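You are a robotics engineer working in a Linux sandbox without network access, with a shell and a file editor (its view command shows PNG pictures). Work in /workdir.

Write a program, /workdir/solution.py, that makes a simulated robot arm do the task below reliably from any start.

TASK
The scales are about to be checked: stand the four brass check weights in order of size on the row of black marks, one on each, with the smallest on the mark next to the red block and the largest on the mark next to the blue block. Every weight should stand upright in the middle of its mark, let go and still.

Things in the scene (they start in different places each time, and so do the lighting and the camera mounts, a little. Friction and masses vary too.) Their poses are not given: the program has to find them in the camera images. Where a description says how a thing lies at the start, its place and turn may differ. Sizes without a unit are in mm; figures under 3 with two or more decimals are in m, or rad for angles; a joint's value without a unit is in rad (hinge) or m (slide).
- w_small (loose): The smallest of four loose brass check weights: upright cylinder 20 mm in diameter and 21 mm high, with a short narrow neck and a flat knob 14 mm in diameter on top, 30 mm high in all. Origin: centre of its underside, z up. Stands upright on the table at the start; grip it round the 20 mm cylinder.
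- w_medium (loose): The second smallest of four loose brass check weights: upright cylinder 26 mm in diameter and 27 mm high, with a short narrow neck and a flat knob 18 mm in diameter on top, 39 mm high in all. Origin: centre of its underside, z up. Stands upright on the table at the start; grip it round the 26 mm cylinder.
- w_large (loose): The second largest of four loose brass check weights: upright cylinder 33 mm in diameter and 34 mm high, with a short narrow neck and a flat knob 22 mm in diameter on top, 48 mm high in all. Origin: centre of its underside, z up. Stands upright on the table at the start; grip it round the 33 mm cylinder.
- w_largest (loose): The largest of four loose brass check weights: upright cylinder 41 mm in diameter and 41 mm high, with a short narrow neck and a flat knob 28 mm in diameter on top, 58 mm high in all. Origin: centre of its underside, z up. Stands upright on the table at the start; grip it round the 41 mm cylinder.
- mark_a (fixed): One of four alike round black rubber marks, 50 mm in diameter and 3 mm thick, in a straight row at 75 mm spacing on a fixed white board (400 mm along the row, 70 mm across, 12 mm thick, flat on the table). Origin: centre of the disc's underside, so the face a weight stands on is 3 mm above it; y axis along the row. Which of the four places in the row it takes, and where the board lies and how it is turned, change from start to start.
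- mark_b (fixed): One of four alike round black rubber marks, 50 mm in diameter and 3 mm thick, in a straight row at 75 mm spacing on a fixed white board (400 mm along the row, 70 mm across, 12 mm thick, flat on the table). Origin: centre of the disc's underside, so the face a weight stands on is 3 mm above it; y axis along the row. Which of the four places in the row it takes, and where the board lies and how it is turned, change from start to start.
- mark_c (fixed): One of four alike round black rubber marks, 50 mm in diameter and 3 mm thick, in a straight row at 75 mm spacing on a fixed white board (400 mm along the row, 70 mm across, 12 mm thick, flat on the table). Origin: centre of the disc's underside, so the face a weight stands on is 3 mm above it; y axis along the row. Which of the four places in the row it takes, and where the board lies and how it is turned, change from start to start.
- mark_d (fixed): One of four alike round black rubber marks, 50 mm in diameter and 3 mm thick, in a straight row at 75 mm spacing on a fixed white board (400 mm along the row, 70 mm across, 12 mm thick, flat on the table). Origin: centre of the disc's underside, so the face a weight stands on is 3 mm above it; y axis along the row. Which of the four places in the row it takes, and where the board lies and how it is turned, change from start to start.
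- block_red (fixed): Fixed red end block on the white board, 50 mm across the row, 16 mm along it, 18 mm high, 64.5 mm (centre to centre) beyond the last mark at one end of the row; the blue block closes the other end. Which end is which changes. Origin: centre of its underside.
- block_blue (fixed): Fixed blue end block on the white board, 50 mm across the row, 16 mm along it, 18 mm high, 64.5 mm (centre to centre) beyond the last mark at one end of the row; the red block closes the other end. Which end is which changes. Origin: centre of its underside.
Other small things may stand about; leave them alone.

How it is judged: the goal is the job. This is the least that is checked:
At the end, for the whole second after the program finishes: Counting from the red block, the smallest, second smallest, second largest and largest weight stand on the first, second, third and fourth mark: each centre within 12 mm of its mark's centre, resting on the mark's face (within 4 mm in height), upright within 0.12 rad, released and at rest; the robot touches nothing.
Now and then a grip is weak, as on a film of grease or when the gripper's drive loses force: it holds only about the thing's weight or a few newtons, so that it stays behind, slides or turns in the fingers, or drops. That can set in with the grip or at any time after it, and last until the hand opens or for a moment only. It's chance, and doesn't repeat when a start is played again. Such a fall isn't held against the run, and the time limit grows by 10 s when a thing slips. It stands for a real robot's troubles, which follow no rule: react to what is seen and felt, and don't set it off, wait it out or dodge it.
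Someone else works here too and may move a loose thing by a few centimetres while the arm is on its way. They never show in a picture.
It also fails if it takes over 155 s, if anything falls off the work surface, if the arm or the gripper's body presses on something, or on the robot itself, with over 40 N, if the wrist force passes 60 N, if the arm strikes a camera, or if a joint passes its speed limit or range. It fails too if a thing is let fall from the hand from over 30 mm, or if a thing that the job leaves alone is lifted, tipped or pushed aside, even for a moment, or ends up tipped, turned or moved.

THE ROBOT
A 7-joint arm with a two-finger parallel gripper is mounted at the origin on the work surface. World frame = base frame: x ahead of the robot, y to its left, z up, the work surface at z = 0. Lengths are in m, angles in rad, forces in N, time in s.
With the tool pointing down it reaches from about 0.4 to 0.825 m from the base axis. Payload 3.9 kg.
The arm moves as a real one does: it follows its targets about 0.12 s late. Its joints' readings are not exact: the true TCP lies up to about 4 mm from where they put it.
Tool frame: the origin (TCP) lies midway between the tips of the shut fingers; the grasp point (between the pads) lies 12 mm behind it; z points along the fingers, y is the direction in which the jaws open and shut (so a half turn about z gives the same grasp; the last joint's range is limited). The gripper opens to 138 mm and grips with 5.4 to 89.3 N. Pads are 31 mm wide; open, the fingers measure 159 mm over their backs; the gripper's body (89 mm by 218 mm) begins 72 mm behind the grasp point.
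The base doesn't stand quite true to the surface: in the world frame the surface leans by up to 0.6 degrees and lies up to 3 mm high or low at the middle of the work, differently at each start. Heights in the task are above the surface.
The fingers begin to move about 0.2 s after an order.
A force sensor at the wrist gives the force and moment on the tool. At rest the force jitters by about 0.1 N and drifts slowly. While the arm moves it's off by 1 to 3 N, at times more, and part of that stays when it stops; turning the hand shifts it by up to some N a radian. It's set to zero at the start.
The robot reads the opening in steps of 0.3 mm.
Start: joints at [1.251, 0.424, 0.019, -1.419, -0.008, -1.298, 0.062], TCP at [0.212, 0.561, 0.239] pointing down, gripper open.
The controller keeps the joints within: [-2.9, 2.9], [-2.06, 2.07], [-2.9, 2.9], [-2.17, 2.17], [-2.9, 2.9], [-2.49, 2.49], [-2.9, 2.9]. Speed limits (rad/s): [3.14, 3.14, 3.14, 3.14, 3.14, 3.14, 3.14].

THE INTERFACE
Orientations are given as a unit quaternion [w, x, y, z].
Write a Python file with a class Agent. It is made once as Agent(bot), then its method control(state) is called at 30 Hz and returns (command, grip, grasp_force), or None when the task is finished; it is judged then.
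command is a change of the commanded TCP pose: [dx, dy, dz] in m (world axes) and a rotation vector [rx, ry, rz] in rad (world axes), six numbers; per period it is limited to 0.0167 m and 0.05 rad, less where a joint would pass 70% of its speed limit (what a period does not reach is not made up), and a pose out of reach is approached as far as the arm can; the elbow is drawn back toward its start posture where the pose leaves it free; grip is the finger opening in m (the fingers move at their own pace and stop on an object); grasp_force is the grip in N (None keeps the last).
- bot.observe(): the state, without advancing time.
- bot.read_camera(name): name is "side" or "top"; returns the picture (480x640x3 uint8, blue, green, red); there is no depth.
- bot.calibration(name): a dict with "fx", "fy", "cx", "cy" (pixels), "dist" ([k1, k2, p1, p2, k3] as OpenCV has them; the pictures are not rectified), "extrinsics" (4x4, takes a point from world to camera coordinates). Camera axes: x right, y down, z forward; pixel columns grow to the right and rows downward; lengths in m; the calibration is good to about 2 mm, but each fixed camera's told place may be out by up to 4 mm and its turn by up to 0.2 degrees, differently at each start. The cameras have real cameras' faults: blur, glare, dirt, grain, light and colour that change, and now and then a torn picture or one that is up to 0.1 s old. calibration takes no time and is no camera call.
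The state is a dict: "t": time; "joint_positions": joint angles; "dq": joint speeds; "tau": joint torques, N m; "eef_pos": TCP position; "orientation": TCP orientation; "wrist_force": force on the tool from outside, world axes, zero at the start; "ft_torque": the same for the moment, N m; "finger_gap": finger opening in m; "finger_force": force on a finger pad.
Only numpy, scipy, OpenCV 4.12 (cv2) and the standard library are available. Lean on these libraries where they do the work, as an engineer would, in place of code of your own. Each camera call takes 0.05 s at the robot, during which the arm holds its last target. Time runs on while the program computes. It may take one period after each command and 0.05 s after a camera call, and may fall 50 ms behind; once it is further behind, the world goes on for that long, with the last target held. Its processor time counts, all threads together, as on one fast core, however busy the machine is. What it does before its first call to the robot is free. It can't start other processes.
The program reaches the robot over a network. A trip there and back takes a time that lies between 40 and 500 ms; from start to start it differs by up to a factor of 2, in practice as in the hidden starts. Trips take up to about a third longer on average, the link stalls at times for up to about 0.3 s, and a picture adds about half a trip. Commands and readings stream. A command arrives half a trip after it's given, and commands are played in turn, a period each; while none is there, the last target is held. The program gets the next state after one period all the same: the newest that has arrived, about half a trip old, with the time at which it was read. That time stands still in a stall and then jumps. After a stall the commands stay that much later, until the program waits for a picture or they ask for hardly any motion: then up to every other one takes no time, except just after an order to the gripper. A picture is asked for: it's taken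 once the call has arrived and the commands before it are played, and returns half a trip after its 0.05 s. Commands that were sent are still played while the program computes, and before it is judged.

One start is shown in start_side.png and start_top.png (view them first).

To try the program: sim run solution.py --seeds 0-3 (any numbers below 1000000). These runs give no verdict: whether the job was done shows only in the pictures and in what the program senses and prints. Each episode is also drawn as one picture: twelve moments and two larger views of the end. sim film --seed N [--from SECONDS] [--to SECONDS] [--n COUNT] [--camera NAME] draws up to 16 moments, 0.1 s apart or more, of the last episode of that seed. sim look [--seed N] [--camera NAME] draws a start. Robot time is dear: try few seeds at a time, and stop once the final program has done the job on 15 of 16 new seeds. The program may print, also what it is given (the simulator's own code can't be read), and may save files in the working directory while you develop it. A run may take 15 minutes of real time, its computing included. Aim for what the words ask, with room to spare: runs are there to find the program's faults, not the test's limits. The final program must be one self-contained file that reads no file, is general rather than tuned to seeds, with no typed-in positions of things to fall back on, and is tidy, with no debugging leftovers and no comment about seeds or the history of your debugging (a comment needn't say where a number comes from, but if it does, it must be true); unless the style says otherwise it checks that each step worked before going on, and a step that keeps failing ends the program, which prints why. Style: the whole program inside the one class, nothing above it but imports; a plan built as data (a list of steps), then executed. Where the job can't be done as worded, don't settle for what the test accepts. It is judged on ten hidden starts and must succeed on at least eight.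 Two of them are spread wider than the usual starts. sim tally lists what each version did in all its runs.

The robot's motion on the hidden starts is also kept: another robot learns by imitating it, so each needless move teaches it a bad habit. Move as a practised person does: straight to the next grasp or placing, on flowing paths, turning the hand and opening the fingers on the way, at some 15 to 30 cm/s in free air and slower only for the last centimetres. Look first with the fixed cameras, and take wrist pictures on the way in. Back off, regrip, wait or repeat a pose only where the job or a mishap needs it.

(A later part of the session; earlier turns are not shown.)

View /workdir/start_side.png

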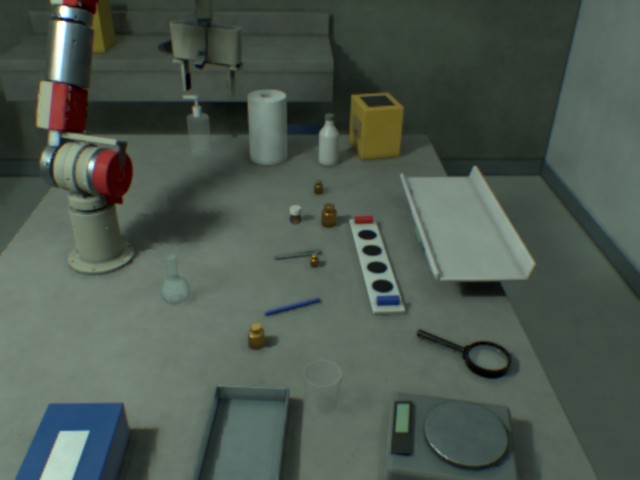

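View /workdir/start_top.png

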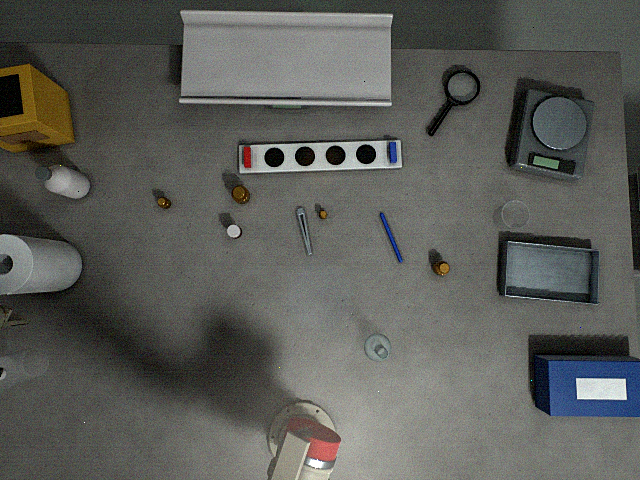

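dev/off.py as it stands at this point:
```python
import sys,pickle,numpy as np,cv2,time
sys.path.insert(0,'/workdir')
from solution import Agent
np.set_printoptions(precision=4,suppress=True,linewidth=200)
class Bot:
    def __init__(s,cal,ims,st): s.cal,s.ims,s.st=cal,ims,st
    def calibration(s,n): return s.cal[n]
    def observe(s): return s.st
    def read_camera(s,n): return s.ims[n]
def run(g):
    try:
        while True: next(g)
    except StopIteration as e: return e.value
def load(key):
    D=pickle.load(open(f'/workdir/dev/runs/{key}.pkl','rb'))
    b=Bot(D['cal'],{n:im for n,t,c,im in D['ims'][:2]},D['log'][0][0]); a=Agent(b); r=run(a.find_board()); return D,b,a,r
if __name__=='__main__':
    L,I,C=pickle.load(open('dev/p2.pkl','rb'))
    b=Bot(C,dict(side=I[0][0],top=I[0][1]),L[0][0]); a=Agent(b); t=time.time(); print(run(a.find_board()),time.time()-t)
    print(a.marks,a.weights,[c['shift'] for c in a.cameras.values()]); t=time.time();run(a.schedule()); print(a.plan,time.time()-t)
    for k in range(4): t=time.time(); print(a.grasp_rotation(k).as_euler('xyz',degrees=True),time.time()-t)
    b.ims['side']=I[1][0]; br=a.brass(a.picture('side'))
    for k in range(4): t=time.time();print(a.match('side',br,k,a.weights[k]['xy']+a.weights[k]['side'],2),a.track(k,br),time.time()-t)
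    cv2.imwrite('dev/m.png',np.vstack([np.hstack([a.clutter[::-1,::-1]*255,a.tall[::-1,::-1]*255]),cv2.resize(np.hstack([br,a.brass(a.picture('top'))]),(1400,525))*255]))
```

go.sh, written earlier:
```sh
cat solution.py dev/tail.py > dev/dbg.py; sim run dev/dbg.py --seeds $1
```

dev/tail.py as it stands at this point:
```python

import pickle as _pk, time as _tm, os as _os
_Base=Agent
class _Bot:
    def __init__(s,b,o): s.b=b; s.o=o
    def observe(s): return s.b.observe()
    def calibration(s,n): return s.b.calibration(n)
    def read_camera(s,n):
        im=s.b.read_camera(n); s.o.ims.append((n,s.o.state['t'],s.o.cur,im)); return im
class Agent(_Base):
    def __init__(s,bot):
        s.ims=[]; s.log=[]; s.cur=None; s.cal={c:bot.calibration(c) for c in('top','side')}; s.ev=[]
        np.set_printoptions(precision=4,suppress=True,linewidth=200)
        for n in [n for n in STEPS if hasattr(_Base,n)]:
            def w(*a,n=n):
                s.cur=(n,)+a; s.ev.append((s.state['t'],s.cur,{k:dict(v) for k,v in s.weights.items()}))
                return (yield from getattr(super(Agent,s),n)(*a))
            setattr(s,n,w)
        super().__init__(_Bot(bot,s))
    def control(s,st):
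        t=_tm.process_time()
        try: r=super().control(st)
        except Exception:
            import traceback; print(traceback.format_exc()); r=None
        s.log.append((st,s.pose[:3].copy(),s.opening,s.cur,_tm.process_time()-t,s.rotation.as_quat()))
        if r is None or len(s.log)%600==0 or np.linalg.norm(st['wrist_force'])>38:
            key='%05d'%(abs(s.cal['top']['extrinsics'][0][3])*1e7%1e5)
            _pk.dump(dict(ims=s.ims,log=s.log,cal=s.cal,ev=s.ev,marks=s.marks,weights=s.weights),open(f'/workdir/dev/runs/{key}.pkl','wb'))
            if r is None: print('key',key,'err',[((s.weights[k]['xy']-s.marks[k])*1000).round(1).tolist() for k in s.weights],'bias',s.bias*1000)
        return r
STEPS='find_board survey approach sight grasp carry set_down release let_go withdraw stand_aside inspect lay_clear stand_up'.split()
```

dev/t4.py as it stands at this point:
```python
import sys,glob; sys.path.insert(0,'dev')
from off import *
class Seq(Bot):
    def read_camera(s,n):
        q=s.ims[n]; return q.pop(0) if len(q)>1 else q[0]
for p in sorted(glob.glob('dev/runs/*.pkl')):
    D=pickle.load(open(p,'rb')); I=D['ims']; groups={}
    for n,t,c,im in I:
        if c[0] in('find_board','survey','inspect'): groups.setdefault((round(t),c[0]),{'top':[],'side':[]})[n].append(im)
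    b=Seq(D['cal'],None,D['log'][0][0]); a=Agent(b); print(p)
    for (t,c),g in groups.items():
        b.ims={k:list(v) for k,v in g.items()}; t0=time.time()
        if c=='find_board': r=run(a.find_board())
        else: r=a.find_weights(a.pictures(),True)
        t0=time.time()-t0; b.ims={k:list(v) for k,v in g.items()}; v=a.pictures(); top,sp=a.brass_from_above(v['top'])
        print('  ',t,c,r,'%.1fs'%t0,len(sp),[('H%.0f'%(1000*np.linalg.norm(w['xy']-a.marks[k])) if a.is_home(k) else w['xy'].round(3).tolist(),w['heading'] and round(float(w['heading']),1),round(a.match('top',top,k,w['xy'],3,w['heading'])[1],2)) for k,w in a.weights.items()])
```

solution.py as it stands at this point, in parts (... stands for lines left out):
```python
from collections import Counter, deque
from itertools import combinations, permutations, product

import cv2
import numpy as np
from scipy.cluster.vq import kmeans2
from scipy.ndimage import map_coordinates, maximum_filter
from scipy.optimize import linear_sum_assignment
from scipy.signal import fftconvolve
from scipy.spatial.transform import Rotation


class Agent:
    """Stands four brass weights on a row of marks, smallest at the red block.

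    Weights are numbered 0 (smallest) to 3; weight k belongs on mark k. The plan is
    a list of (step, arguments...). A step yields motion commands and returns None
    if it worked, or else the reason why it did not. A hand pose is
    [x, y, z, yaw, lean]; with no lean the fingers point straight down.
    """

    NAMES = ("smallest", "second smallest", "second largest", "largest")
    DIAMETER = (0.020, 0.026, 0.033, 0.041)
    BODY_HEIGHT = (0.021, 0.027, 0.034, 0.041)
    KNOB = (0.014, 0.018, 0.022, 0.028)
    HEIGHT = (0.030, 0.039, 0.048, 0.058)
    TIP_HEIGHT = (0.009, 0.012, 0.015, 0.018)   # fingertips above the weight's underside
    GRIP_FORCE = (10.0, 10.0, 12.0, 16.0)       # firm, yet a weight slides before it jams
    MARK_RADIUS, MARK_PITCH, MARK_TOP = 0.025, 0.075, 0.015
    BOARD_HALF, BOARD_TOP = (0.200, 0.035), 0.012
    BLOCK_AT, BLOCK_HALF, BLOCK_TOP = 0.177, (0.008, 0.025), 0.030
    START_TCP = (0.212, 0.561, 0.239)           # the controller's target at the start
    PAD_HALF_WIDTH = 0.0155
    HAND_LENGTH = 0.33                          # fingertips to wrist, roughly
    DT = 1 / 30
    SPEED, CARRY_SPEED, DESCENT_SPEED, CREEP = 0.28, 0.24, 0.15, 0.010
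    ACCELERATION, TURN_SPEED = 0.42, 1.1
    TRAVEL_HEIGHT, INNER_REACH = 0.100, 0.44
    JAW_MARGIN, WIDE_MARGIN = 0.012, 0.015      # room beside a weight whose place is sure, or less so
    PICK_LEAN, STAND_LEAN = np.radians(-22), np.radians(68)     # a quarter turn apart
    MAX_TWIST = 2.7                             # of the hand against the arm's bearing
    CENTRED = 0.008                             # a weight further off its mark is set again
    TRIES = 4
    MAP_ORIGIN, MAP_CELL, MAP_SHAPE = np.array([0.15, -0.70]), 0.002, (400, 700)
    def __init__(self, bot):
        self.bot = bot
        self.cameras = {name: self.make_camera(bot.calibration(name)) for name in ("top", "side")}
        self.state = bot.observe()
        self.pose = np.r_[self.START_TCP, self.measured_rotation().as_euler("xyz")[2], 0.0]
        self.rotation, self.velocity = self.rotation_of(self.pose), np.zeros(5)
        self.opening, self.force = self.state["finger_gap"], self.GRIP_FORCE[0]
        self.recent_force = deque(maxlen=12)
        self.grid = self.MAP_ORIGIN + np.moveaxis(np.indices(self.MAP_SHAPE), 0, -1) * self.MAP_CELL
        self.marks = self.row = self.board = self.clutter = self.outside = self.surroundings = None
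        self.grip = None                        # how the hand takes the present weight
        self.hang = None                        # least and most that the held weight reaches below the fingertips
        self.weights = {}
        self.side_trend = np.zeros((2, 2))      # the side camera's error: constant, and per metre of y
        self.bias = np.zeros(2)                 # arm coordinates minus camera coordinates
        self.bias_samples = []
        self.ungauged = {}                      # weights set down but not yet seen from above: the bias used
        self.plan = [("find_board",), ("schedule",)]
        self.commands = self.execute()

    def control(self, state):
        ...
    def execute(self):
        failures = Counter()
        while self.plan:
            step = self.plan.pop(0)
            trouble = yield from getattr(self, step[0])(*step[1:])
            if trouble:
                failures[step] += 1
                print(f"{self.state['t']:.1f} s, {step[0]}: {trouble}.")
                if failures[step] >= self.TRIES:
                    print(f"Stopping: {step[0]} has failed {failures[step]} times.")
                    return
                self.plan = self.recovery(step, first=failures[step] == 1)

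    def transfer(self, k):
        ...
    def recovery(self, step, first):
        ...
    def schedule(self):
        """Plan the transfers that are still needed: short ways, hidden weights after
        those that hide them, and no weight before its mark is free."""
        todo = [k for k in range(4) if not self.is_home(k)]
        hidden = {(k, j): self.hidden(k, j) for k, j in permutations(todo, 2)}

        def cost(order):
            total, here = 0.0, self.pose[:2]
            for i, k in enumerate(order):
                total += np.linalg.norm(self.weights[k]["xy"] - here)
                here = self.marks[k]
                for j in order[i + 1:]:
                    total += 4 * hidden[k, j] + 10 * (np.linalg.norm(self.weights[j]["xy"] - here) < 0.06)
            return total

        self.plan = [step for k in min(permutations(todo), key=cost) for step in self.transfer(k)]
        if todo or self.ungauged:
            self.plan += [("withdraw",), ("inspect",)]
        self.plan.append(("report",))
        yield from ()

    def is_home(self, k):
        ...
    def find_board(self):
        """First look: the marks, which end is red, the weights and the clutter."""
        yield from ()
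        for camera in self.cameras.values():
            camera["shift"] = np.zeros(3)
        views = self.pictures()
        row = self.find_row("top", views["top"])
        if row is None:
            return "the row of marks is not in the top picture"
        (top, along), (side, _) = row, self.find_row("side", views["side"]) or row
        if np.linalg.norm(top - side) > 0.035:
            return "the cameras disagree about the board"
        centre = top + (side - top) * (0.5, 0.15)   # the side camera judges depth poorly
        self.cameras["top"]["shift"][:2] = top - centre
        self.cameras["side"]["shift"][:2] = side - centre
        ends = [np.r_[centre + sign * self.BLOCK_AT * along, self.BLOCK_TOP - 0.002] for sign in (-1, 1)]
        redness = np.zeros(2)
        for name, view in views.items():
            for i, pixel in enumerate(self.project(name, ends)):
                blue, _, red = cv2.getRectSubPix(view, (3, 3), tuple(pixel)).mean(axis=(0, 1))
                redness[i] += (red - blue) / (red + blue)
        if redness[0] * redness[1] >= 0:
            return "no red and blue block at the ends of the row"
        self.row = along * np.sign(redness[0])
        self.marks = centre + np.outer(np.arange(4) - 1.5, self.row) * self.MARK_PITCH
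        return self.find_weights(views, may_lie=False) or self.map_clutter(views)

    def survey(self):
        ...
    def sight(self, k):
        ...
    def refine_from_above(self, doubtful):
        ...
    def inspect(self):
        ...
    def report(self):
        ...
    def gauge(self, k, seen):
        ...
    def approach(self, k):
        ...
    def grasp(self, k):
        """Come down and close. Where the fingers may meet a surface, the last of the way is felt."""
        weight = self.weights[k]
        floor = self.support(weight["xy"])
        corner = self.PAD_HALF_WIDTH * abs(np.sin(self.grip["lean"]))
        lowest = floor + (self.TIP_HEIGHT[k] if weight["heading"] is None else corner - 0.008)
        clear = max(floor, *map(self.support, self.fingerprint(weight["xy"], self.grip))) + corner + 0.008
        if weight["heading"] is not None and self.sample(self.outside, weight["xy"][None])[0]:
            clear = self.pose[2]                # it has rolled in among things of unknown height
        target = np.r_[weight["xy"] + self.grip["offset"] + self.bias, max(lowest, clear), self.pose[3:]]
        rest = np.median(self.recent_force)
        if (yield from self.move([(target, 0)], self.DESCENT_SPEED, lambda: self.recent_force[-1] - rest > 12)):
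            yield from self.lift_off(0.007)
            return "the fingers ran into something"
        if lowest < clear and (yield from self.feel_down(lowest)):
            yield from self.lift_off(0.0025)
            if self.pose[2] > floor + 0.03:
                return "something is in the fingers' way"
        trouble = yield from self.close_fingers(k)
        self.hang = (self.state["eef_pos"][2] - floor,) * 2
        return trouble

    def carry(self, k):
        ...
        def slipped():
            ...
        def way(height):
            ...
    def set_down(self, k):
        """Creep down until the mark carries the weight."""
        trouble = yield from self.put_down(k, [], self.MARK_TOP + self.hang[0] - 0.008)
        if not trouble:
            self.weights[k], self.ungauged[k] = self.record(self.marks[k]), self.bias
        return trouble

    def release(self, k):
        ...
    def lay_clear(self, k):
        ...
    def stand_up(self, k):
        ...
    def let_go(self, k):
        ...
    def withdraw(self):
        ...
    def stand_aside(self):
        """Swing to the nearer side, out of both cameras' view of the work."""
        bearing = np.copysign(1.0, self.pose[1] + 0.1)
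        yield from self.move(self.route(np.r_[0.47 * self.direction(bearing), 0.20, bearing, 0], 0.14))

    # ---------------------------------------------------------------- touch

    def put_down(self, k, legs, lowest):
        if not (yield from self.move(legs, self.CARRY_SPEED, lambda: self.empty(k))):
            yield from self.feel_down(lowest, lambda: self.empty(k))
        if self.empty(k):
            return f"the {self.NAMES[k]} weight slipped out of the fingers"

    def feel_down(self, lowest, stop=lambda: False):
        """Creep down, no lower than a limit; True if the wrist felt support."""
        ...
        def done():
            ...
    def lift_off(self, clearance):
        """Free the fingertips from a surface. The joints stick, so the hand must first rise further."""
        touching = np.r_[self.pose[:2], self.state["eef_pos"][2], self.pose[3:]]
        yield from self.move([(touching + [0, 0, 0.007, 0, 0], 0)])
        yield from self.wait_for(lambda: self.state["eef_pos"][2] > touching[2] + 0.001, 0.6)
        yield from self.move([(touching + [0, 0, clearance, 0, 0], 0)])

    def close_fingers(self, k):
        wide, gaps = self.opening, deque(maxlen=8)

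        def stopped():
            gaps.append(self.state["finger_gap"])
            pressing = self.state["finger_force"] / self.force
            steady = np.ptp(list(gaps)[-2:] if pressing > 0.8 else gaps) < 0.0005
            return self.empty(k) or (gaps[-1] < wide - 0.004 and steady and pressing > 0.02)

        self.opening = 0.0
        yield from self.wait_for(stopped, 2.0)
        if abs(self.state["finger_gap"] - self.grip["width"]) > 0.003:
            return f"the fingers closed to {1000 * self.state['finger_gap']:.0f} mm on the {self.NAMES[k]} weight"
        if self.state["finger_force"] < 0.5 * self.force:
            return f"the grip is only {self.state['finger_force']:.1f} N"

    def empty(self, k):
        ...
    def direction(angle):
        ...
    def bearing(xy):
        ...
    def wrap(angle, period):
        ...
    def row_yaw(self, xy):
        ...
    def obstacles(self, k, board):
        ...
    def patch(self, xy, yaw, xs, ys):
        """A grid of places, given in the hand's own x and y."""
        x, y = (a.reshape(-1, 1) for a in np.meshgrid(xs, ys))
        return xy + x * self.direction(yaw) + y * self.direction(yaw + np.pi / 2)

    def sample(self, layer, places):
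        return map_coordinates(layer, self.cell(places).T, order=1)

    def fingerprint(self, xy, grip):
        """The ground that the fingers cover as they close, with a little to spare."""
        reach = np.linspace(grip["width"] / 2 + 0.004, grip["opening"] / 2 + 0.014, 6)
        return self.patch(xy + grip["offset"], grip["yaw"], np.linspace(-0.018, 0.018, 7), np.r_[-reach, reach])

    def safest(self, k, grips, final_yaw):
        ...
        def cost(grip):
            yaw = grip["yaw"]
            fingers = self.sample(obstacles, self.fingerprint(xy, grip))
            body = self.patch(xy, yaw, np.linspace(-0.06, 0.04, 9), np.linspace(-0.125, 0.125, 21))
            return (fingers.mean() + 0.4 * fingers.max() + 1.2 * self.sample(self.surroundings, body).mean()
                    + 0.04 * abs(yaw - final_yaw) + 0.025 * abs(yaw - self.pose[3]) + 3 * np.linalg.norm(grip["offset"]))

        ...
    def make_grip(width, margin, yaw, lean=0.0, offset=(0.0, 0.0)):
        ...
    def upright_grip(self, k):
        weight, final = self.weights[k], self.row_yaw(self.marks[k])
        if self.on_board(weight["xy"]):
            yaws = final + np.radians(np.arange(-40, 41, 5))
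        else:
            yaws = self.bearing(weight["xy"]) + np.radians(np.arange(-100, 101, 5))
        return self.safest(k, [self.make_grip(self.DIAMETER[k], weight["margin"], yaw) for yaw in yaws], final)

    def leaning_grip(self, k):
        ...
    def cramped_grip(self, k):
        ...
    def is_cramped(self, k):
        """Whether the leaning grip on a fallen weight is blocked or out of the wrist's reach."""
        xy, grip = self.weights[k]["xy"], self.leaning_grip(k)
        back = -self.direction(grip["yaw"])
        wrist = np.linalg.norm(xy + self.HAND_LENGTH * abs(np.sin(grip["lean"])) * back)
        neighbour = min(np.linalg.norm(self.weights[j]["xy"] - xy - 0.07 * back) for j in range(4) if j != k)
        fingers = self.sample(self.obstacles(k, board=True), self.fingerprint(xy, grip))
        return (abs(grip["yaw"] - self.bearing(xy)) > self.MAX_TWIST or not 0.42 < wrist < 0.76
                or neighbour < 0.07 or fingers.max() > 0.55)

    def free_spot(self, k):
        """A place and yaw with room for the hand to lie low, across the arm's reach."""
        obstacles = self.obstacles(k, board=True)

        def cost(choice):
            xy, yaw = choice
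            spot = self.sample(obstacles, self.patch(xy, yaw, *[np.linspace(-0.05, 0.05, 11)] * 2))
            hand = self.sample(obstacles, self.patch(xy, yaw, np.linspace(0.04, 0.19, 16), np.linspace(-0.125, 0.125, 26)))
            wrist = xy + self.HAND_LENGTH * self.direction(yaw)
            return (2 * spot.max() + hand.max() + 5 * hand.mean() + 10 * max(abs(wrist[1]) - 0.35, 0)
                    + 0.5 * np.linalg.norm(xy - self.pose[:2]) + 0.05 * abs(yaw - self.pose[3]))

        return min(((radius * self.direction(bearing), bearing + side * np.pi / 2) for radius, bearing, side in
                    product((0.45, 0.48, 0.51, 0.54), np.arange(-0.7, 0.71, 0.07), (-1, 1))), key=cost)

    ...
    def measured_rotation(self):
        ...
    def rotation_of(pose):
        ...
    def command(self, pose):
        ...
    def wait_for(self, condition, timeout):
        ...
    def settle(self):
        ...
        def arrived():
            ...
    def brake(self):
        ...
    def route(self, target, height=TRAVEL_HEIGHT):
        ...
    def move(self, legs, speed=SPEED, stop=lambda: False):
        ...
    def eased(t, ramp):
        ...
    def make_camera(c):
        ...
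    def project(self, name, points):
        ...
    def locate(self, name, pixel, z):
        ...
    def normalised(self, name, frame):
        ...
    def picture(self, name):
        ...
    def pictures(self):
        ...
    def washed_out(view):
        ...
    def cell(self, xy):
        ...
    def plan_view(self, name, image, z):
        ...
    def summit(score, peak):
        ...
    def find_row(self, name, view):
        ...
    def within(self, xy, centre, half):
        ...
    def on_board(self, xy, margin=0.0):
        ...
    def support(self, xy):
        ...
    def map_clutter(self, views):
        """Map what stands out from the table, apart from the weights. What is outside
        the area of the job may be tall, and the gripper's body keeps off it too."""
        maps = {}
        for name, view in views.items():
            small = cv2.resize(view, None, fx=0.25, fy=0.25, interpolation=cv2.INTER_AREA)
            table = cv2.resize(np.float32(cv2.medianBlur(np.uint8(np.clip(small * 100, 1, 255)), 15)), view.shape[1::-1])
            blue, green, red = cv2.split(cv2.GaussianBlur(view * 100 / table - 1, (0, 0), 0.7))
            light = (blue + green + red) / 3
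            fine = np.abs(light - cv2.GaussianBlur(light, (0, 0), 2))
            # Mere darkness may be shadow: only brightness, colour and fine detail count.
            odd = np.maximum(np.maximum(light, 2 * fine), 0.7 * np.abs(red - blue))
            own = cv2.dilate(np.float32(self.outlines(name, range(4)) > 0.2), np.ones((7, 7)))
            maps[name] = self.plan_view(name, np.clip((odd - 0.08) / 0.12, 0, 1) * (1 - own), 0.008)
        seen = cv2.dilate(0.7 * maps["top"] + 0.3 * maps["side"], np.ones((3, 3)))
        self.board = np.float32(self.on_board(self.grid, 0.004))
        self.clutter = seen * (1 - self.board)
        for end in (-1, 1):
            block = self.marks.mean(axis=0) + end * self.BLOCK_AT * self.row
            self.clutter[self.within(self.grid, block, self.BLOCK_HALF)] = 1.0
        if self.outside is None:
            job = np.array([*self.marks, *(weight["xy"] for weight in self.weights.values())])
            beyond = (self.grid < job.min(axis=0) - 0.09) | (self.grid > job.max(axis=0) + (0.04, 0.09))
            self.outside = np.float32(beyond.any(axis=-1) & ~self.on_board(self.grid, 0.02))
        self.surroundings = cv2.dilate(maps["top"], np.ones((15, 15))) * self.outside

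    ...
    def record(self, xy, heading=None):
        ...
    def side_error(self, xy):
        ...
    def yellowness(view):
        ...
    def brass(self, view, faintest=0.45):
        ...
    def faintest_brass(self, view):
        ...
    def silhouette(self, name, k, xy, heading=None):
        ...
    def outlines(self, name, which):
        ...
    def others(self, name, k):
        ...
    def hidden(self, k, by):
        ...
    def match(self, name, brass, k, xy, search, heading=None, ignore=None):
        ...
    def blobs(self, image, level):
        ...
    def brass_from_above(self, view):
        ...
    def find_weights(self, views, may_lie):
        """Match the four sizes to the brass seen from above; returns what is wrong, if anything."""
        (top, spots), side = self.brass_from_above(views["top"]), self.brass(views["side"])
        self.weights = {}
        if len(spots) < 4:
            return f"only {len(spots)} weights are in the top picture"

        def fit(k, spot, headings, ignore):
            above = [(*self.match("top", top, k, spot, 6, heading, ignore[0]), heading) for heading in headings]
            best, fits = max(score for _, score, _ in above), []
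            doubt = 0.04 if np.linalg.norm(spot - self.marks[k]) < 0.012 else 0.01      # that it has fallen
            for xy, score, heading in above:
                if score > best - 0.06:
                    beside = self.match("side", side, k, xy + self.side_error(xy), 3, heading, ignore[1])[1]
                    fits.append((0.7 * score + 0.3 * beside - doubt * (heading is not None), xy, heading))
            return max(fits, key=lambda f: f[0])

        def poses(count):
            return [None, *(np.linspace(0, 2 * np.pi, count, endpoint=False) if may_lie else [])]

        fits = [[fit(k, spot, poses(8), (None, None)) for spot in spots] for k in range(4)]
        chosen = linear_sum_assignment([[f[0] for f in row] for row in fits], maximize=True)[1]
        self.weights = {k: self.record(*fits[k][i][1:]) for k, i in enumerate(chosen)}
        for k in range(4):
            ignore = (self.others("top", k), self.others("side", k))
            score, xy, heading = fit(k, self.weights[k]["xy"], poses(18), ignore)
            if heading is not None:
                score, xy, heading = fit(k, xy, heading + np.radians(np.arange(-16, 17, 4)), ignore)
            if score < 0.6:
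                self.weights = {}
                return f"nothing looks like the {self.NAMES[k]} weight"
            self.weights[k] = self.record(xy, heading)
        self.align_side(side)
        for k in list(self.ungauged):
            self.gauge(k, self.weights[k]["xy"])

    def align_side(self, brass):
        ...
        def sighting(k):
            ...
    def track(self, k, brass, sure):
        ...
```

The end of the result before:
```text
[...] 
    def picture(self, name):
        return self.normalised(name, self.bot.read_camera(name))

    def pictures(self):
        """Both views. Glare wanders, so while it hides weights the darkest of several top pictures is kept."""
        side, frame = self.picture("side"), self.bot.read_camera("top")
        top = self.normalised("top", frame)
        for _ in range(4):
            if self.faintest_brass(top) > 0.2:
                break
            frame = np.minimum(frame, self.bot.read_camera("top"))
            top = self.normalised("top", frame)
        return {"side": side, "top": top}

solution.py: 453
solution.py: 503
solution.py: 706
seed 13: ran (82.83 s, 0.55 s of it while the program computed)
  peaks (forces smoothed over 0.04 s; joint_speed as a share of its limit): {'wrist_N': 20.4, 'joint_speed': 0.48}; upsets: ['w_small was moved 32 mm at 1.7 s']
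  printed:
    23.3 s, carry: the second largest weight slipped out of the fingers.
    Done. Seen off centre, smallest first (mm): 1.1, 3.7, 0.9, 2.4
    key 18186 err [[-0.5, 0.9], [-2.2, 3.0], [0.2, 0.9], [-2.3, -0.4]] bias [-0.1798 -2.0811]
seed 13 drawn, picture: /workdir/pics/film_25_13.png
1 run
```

```bash
cd /workdir; python3 - <<'E'
s=open('solution.py').read()
def rep(a,b):
    global s
    assert s.count(a)==1,(s.count(a),a); s=s.replace(a,b)
s=s.replace("        yield from ()\n","")
rep('''            trouble = yield from getattr(self, step[0])(*step[1:])
''','''            outcome = getattr(self, step[0])(*step[1:])
            trouble = (yield from outcome) if isgenerator(outcome) else outcome
''')
rep("from itertools","from inspect import isgenerator\nfrom itertools")
rep('''A step yields motion commands and returns None
    if it worked, or else the reason why it did not. A hand pose is
    [x, y, z, yaw, lean]; with no lean the fingers point straight down.''','''A step yields its motion commands, if any, and
    returns None if it worked, or else the reason why it did not. A hand pose is
    [x, y, z, yaw, lean]; with no lean the fingers point straight down.''')
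rep('''                    + 0.04 * abs(yaw - final_yaw) + 0.025 * abs(yaw - self.pose[3]) + 3 * np.linalg.norm(grip["offset"]))''','''                    + 0.04 * abs(yaw - final_yaw) + 0.025 * abs(yaw - self.pose[3])
                    + 3 * np.linalg.norm(grip["offset"]))''')
rep('''        def cost(choice):
            xy, yaw = choice
            spot = self.sample(obstacles, self.patch(xy, yaw, *[np.linspace(-0.05, 0.05, 11)] * 2))
            hand = self.sample(obstacles, self.patch(xy, yaw, np.linspace(0.04, 0.19, 16), np.linspace(-0.125, 0.125, 26)))
''','''        around, behind, beside = (np.arange(*span, 0.01) for span in ((-0.05, 0.051), (0.04, 0.191), (-0.125, 0.126)))

        def cost(choice):
            xy, yaw = choice
            spot = self.sample(obstacles, self.patch(xy, yaw, around, around))
            hand = self.sample(obstacles, self.patch(xy, yaw, behind, beside))
''')
rep("board=True)\n\n        around","board=True)\n        around")
rep('''            table = cv2.resize(np.float32(cv2.medianBlur(np.uint8(np.clip(small * 100, 1, 255)), 15)), view.shape[1::-1])
''','''            table = cv2.medianBlur(np.uint8(np.clip(small * 100, 1, 255)), 15)
            table = cv2.resize(np.float32(table), view.shape[1::-1])
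''')
s=s.replace("fingerprint","footprint")
rep('''    def close_fingers(self, k):
''','''    def close_fingers(self, k):
        """Close, and check that the fingers hold something of the right width firmly."""
''')
rep('''    def put_down(self, k, legs, lowest):
''','''    def put_down(self, k, legs, lowest):
        """Carry weight k through the legs, then lower it until it is supported."""
''')
open('solution.py','w').write(s)
s=open('dev/tail.py').read().replace("return (yield from getattr(super(Agent,s),n)(*a))","o=getattr(super(Agent,s),n)(*a); return (yield from o) if isgenerator(o) else o"); open('dev/tail.py','w').write(s)
E
awk 'length>120{print FNR}' solution.py; sim run solution.py --seeds 100-105
```

```text
seed 100: ran (47.23 s, 1.0 s of it while the program computed)
  peaks (forces smoothed over 0.04 s; joint_speed as a share of its limit): {'wrist_N': 20.57, 'joint_speed': 0.25}
  printed:
    36.1 s, inspect: not upright in the middle of its mark: largest.
    Done. Seen off centre, smallest first (mm): 1.1, 1.3, 1.0, 0.7
seed 101: ran (41.43 s, 0.43 s of it while the program computed)
  peaks (forces smoothed over 0.04 s; joint_speed as a share of its limit): {'wrist_N': 26.95, 'joint_speed': 0.39}
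  printed:
    30.7 s, carry: the second largest weight slipped out of the fingers.
    Done. Seen off centre, smallest first (mm): 4.0, 0.9, 1.3, 2.0
seed 102: ran (39.56 s, 0.51 s of it while the program computed)
  peaks (forces smoothed over 0.04 s; joint_speed as a share of its limit): {'wrist_N': 18.55, 'joint_speed': 0.32}; upsets: ['w_small was moved 26 mm at 12.0 s']
  printed:
    Done. Seen off centre, smallest first (mm): 3.6, 0.7, 0.7, 1.6
seed 103: ran (38.7 s, 0.66 s of it while the program computed)
  peaks (forces smoothed over 0.04 s; joint_speed as a share of its limit): {'wrist_N': 14.07, 'joint_speed': 0.35}; upsets: ['w_small was moved 18 mm at 7.9 s']
  printed:
    18.8 s: the smallest weight has moved by 19 mm.
    Done. Seen off centre, smallest first (mm): 2.1, 3.0, 1.3, 6.6
seed 104: ran (37.84 s, 0.23 s of it while the program computed)
  peaks (forces smoothed over 0.04 s; joint_speed as a share of its limit): {'wrist_N': 22.16, 'joint_speed': 0.45}
  printed:
    Done. Seen off centre, smallest first (mm): 0.7, 3.8, 3.5, 5.3
seed 105: ran (63.07 s, 1.25 s of it while the program computed)
  peaks (forces smoothed over 0.04 s; joint_speed as a share of its limit): {'wrist_N': 19.65, 'joint_speed': 0.32}; upsets: ['w_small was moved 29 mm at 2.6 s']
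  printed:
    3.1 s: the smallest weight has moved by 31 mm.
    24.1 s, carry: the second smallest weight slipped out of the fingers.
    48.7 s, inspect: not upright in the middle of its mark: second largest, largest.
    53.1 s, grasp: the fingers closed to 32 mm on the largest weight.
    56.8 s, grasp: the fingers closed to 32 mm on the largest weight.
    Done. Seen off centre, smallest first (mm): 1.6, 2.3, 3.6, 5.4
seed 100 drawn, picture: /workdir/pics/film_31_100.png
seed 101 drawn, picture: /workdir/pics/film_31_101.png
seed 102 drawn, picture: /workdir/pics/film_31_102.png
seed 103 drawn, picture: /workdir/pics/film_31_103.png
seed 104 drawn, picture: /workdir/pics/film_31_104.png
seed 105 drawn, picture: /workdir/pics/film_31_105.png
6 run
```

```bash
cd /workdir; bash dev/go.sh 105; bash dev/go.sh 100
```

View /workdir/pics/film_31_105.png

```text
seed 105: ran (40.08 s, 0.26 s of it while the program computed)
  peaks (forces smoothed over 0.04 s; joint_speed as a share of its limit): {'wrist_N': 19.19, 'joint_speed': 0.32}; upsets: ['w_small was moved 29 mm at 2.5 s']
  printed:
    3.1 s: the smallest weight has moved by 31 mm.
    Done. Seen off centre, smallest first (mm): 1.4, 4.5, 4.4, 5.3
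    key 63481 err [[-1.4, 0.1], [-1.4, 4.2], [-3.8, 2.3], [-5.2, -0.6]] bias [-0.0003 -1.0742]
seed 105 drawn, picture: /workdir/pics/film_32_105.png
1 run
seed 100: ran (46.83 s, 0.58 s of it while the program computed)
  peaks (forces smoothed over 0.04 s; joint_speed as a share of its limit): {'wrist_N': 19.03, 'joint_speed': 0.25}
  printed:
    35.9 s, inspect: not upright in the middle of its mark: largest.
    Done. Seen off centre, smallest first (mm): 1.3, 1.2, 1.9, 0.5
    key 86886 err [[1.3, -0.3], [0.6, -1.1], [-1.6, -0.9], [0.0, 0.5]] bias [1.2018 7.2699]
seed 100 drawn, picture: /workdir/pics/film_33_100.png
1 run
```

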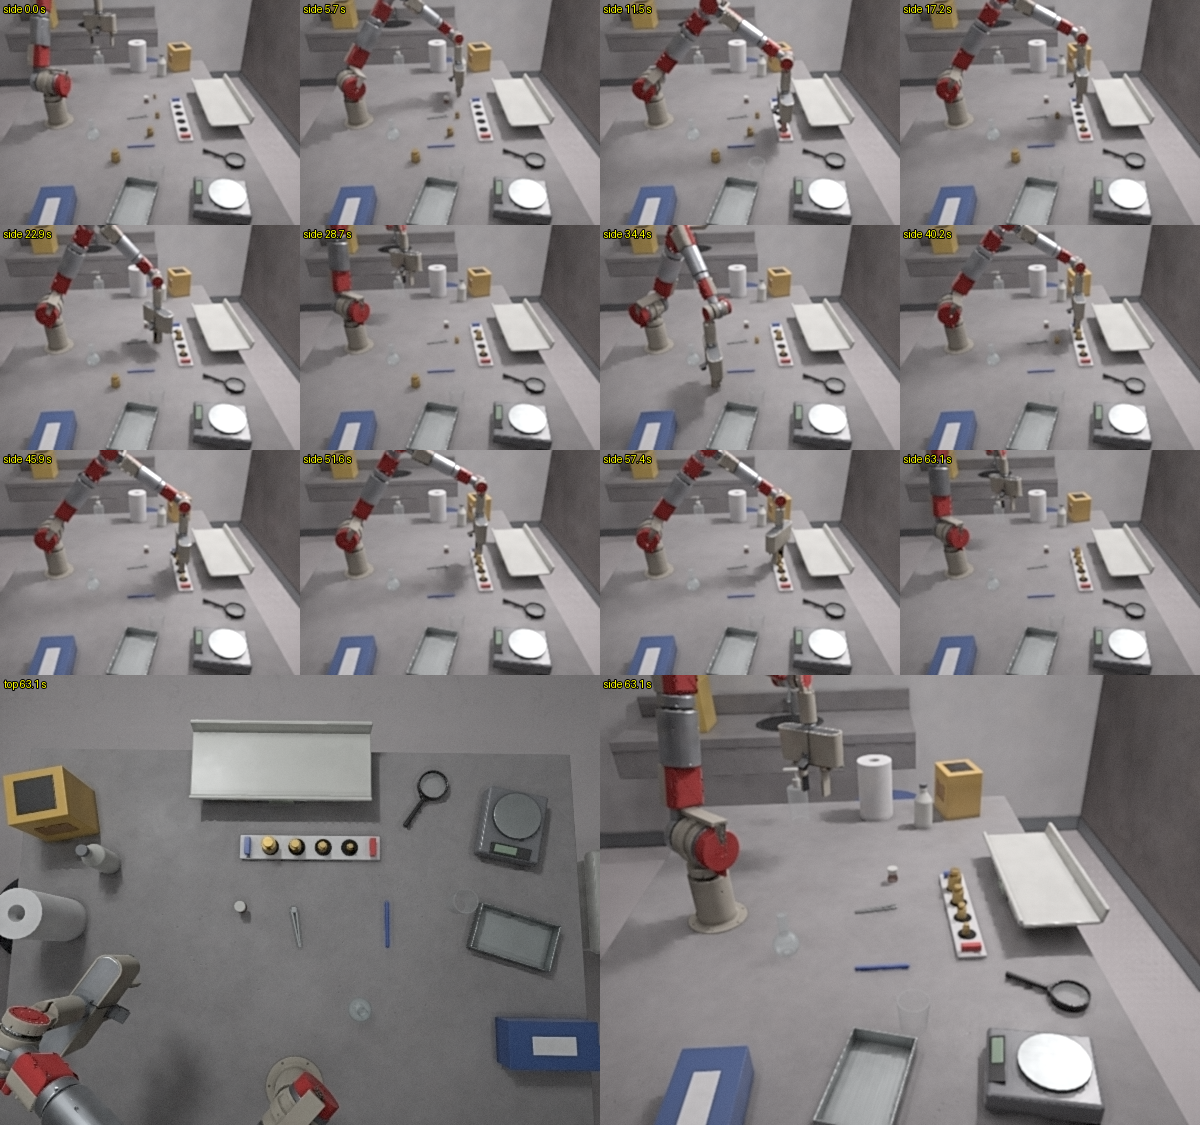

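```bash
cd /workdir; python3 - <<'E'
s=open('solution.py').read()
def rep(a,b):
    global s
    assert s.count(a)==1,(s.count(a),a); s=s.replace(a,b)
rep('''        chosen = linear_sum_assignment([[f[0] for f in row] for row in fits], maximize=True)[1]
''','''        # The fingers have measured the weights that were set down: expect each on its own mark.
        merit = [[score + 0.2 * (k in self.placed and np.linalg.norm(xy - self.marks[k]) < 0.02)
                  for score, xy, _ in fits[k]] for k in range(4)]
        chosen = linear_sum_assignment(merit, maximize=True)[1]
''')
rep('''self.record(self.marks[k]), self.bias
''','''self.record(self.marks[k]), self.bias
            self.placed.add(k)
''')
rep('''        self.weights = {}
        self.side_trend''','''        self.weights, self.placed = {}, set()
        self.side_trend''')
rep('''        return self.safest(k, [self.make_grip(self.DIAMETER[k], weight["margin"], yaw)''','''        margin = weight["margin"] if self.bias_samples else self.WIDE_MARGIN
        return self.safest(k, [self.make_grip(self.DIAMETER[k], margin, yaw)''')
open('solution.py','w').write(s)
E
sed -i 's/r=run(a.find_board())/r=a.find_board()/' dev/off.py dev/t4.py
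cat > dev/t5.py <<'E'
import sys,glob; sys.path.insert(0,'dev')
from off import *
T=[]
for key in '63481 86886 78997 67611 80271 85784'.split():
    D,b,a,r=load(key); b.ims={n:im for n,t,c,im in D['ims'] if c[0]=='inspect'}; v=a.pictures(); top,sp=a.brass_from_above(v['top']); a.find_weights(v,True)
    print(key,[((w['xy']-a.marks[k])*1000).round(1).tolist() for k,w in a.weights.items()],np.array([[a.match('top',top,k,a.marks[j],5)[1] for j in (2,3)] for k in (2,3)]).round(2).tolist())
    u,w=a.project('top',np.r_[a.marks.mean(0),.02])[0].astype(int); S=np.s_[w-24:w+24,u-70:u+70]
    im=cv2.resize(b.ims['top'][S],None,fx=6,fy=6,interpolation=cv2.INTER_CUBIC); m=cv2.resize(a.outlines('top',range(4))[S],None,fx=6,fy=6); cv2.drawContours(im,cv2.findContours(np.uint8(m>.5),0,1)[0],-1,(0,255,0),1)
    T.append(np.hstack([im,cv2.resize(cv2.cvtColor(np.uint8(top*255),8)[S],None,fx=6,fy=6)]))
cv2.imwrite('dev/m.png',np.vstack(T))
E
python3 dev/t5.py
```

View /workdir/dev/m.png

```text
63481 [[-1.4, 0.1], [-1.4, 4.2], [-3.8, 2.3], [-5.2, -0.6]] [[0.86, 0.81], [0.71, 0.68]]
86886 [[1.3, -0.3], [0.6, -1.1], [-1.6, -0.9], [0.0, 0.5]] [[0.95, 0.87], [0.86, 0.95]]
78997 [[1.7, 0.1], [-0.2, 0.2], [3.6, 0.1], [0.4, -1.0]] [[0.92, 0.92], [0.72, 0.93]]
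67611 [[-0.3, 0.8], [2.9, -0.2], [-0.2, 0.2], [1.9, 2.0]] [[0.96, 0.88], [0.82, 0.95]]
80271 [[1.0, 1.1], [1.3, 1.6], [-0.3, 1.5], [0.4, 0.9]] [[0.96, 0.87], [0.84, 0.96]]
85784 [[1.2, -0.0], [-1.6, 0.1], [-2.4, 3.1], [-2.9, -0.4]] [[0.95, 0.89], [0.82, 0.94]]
```

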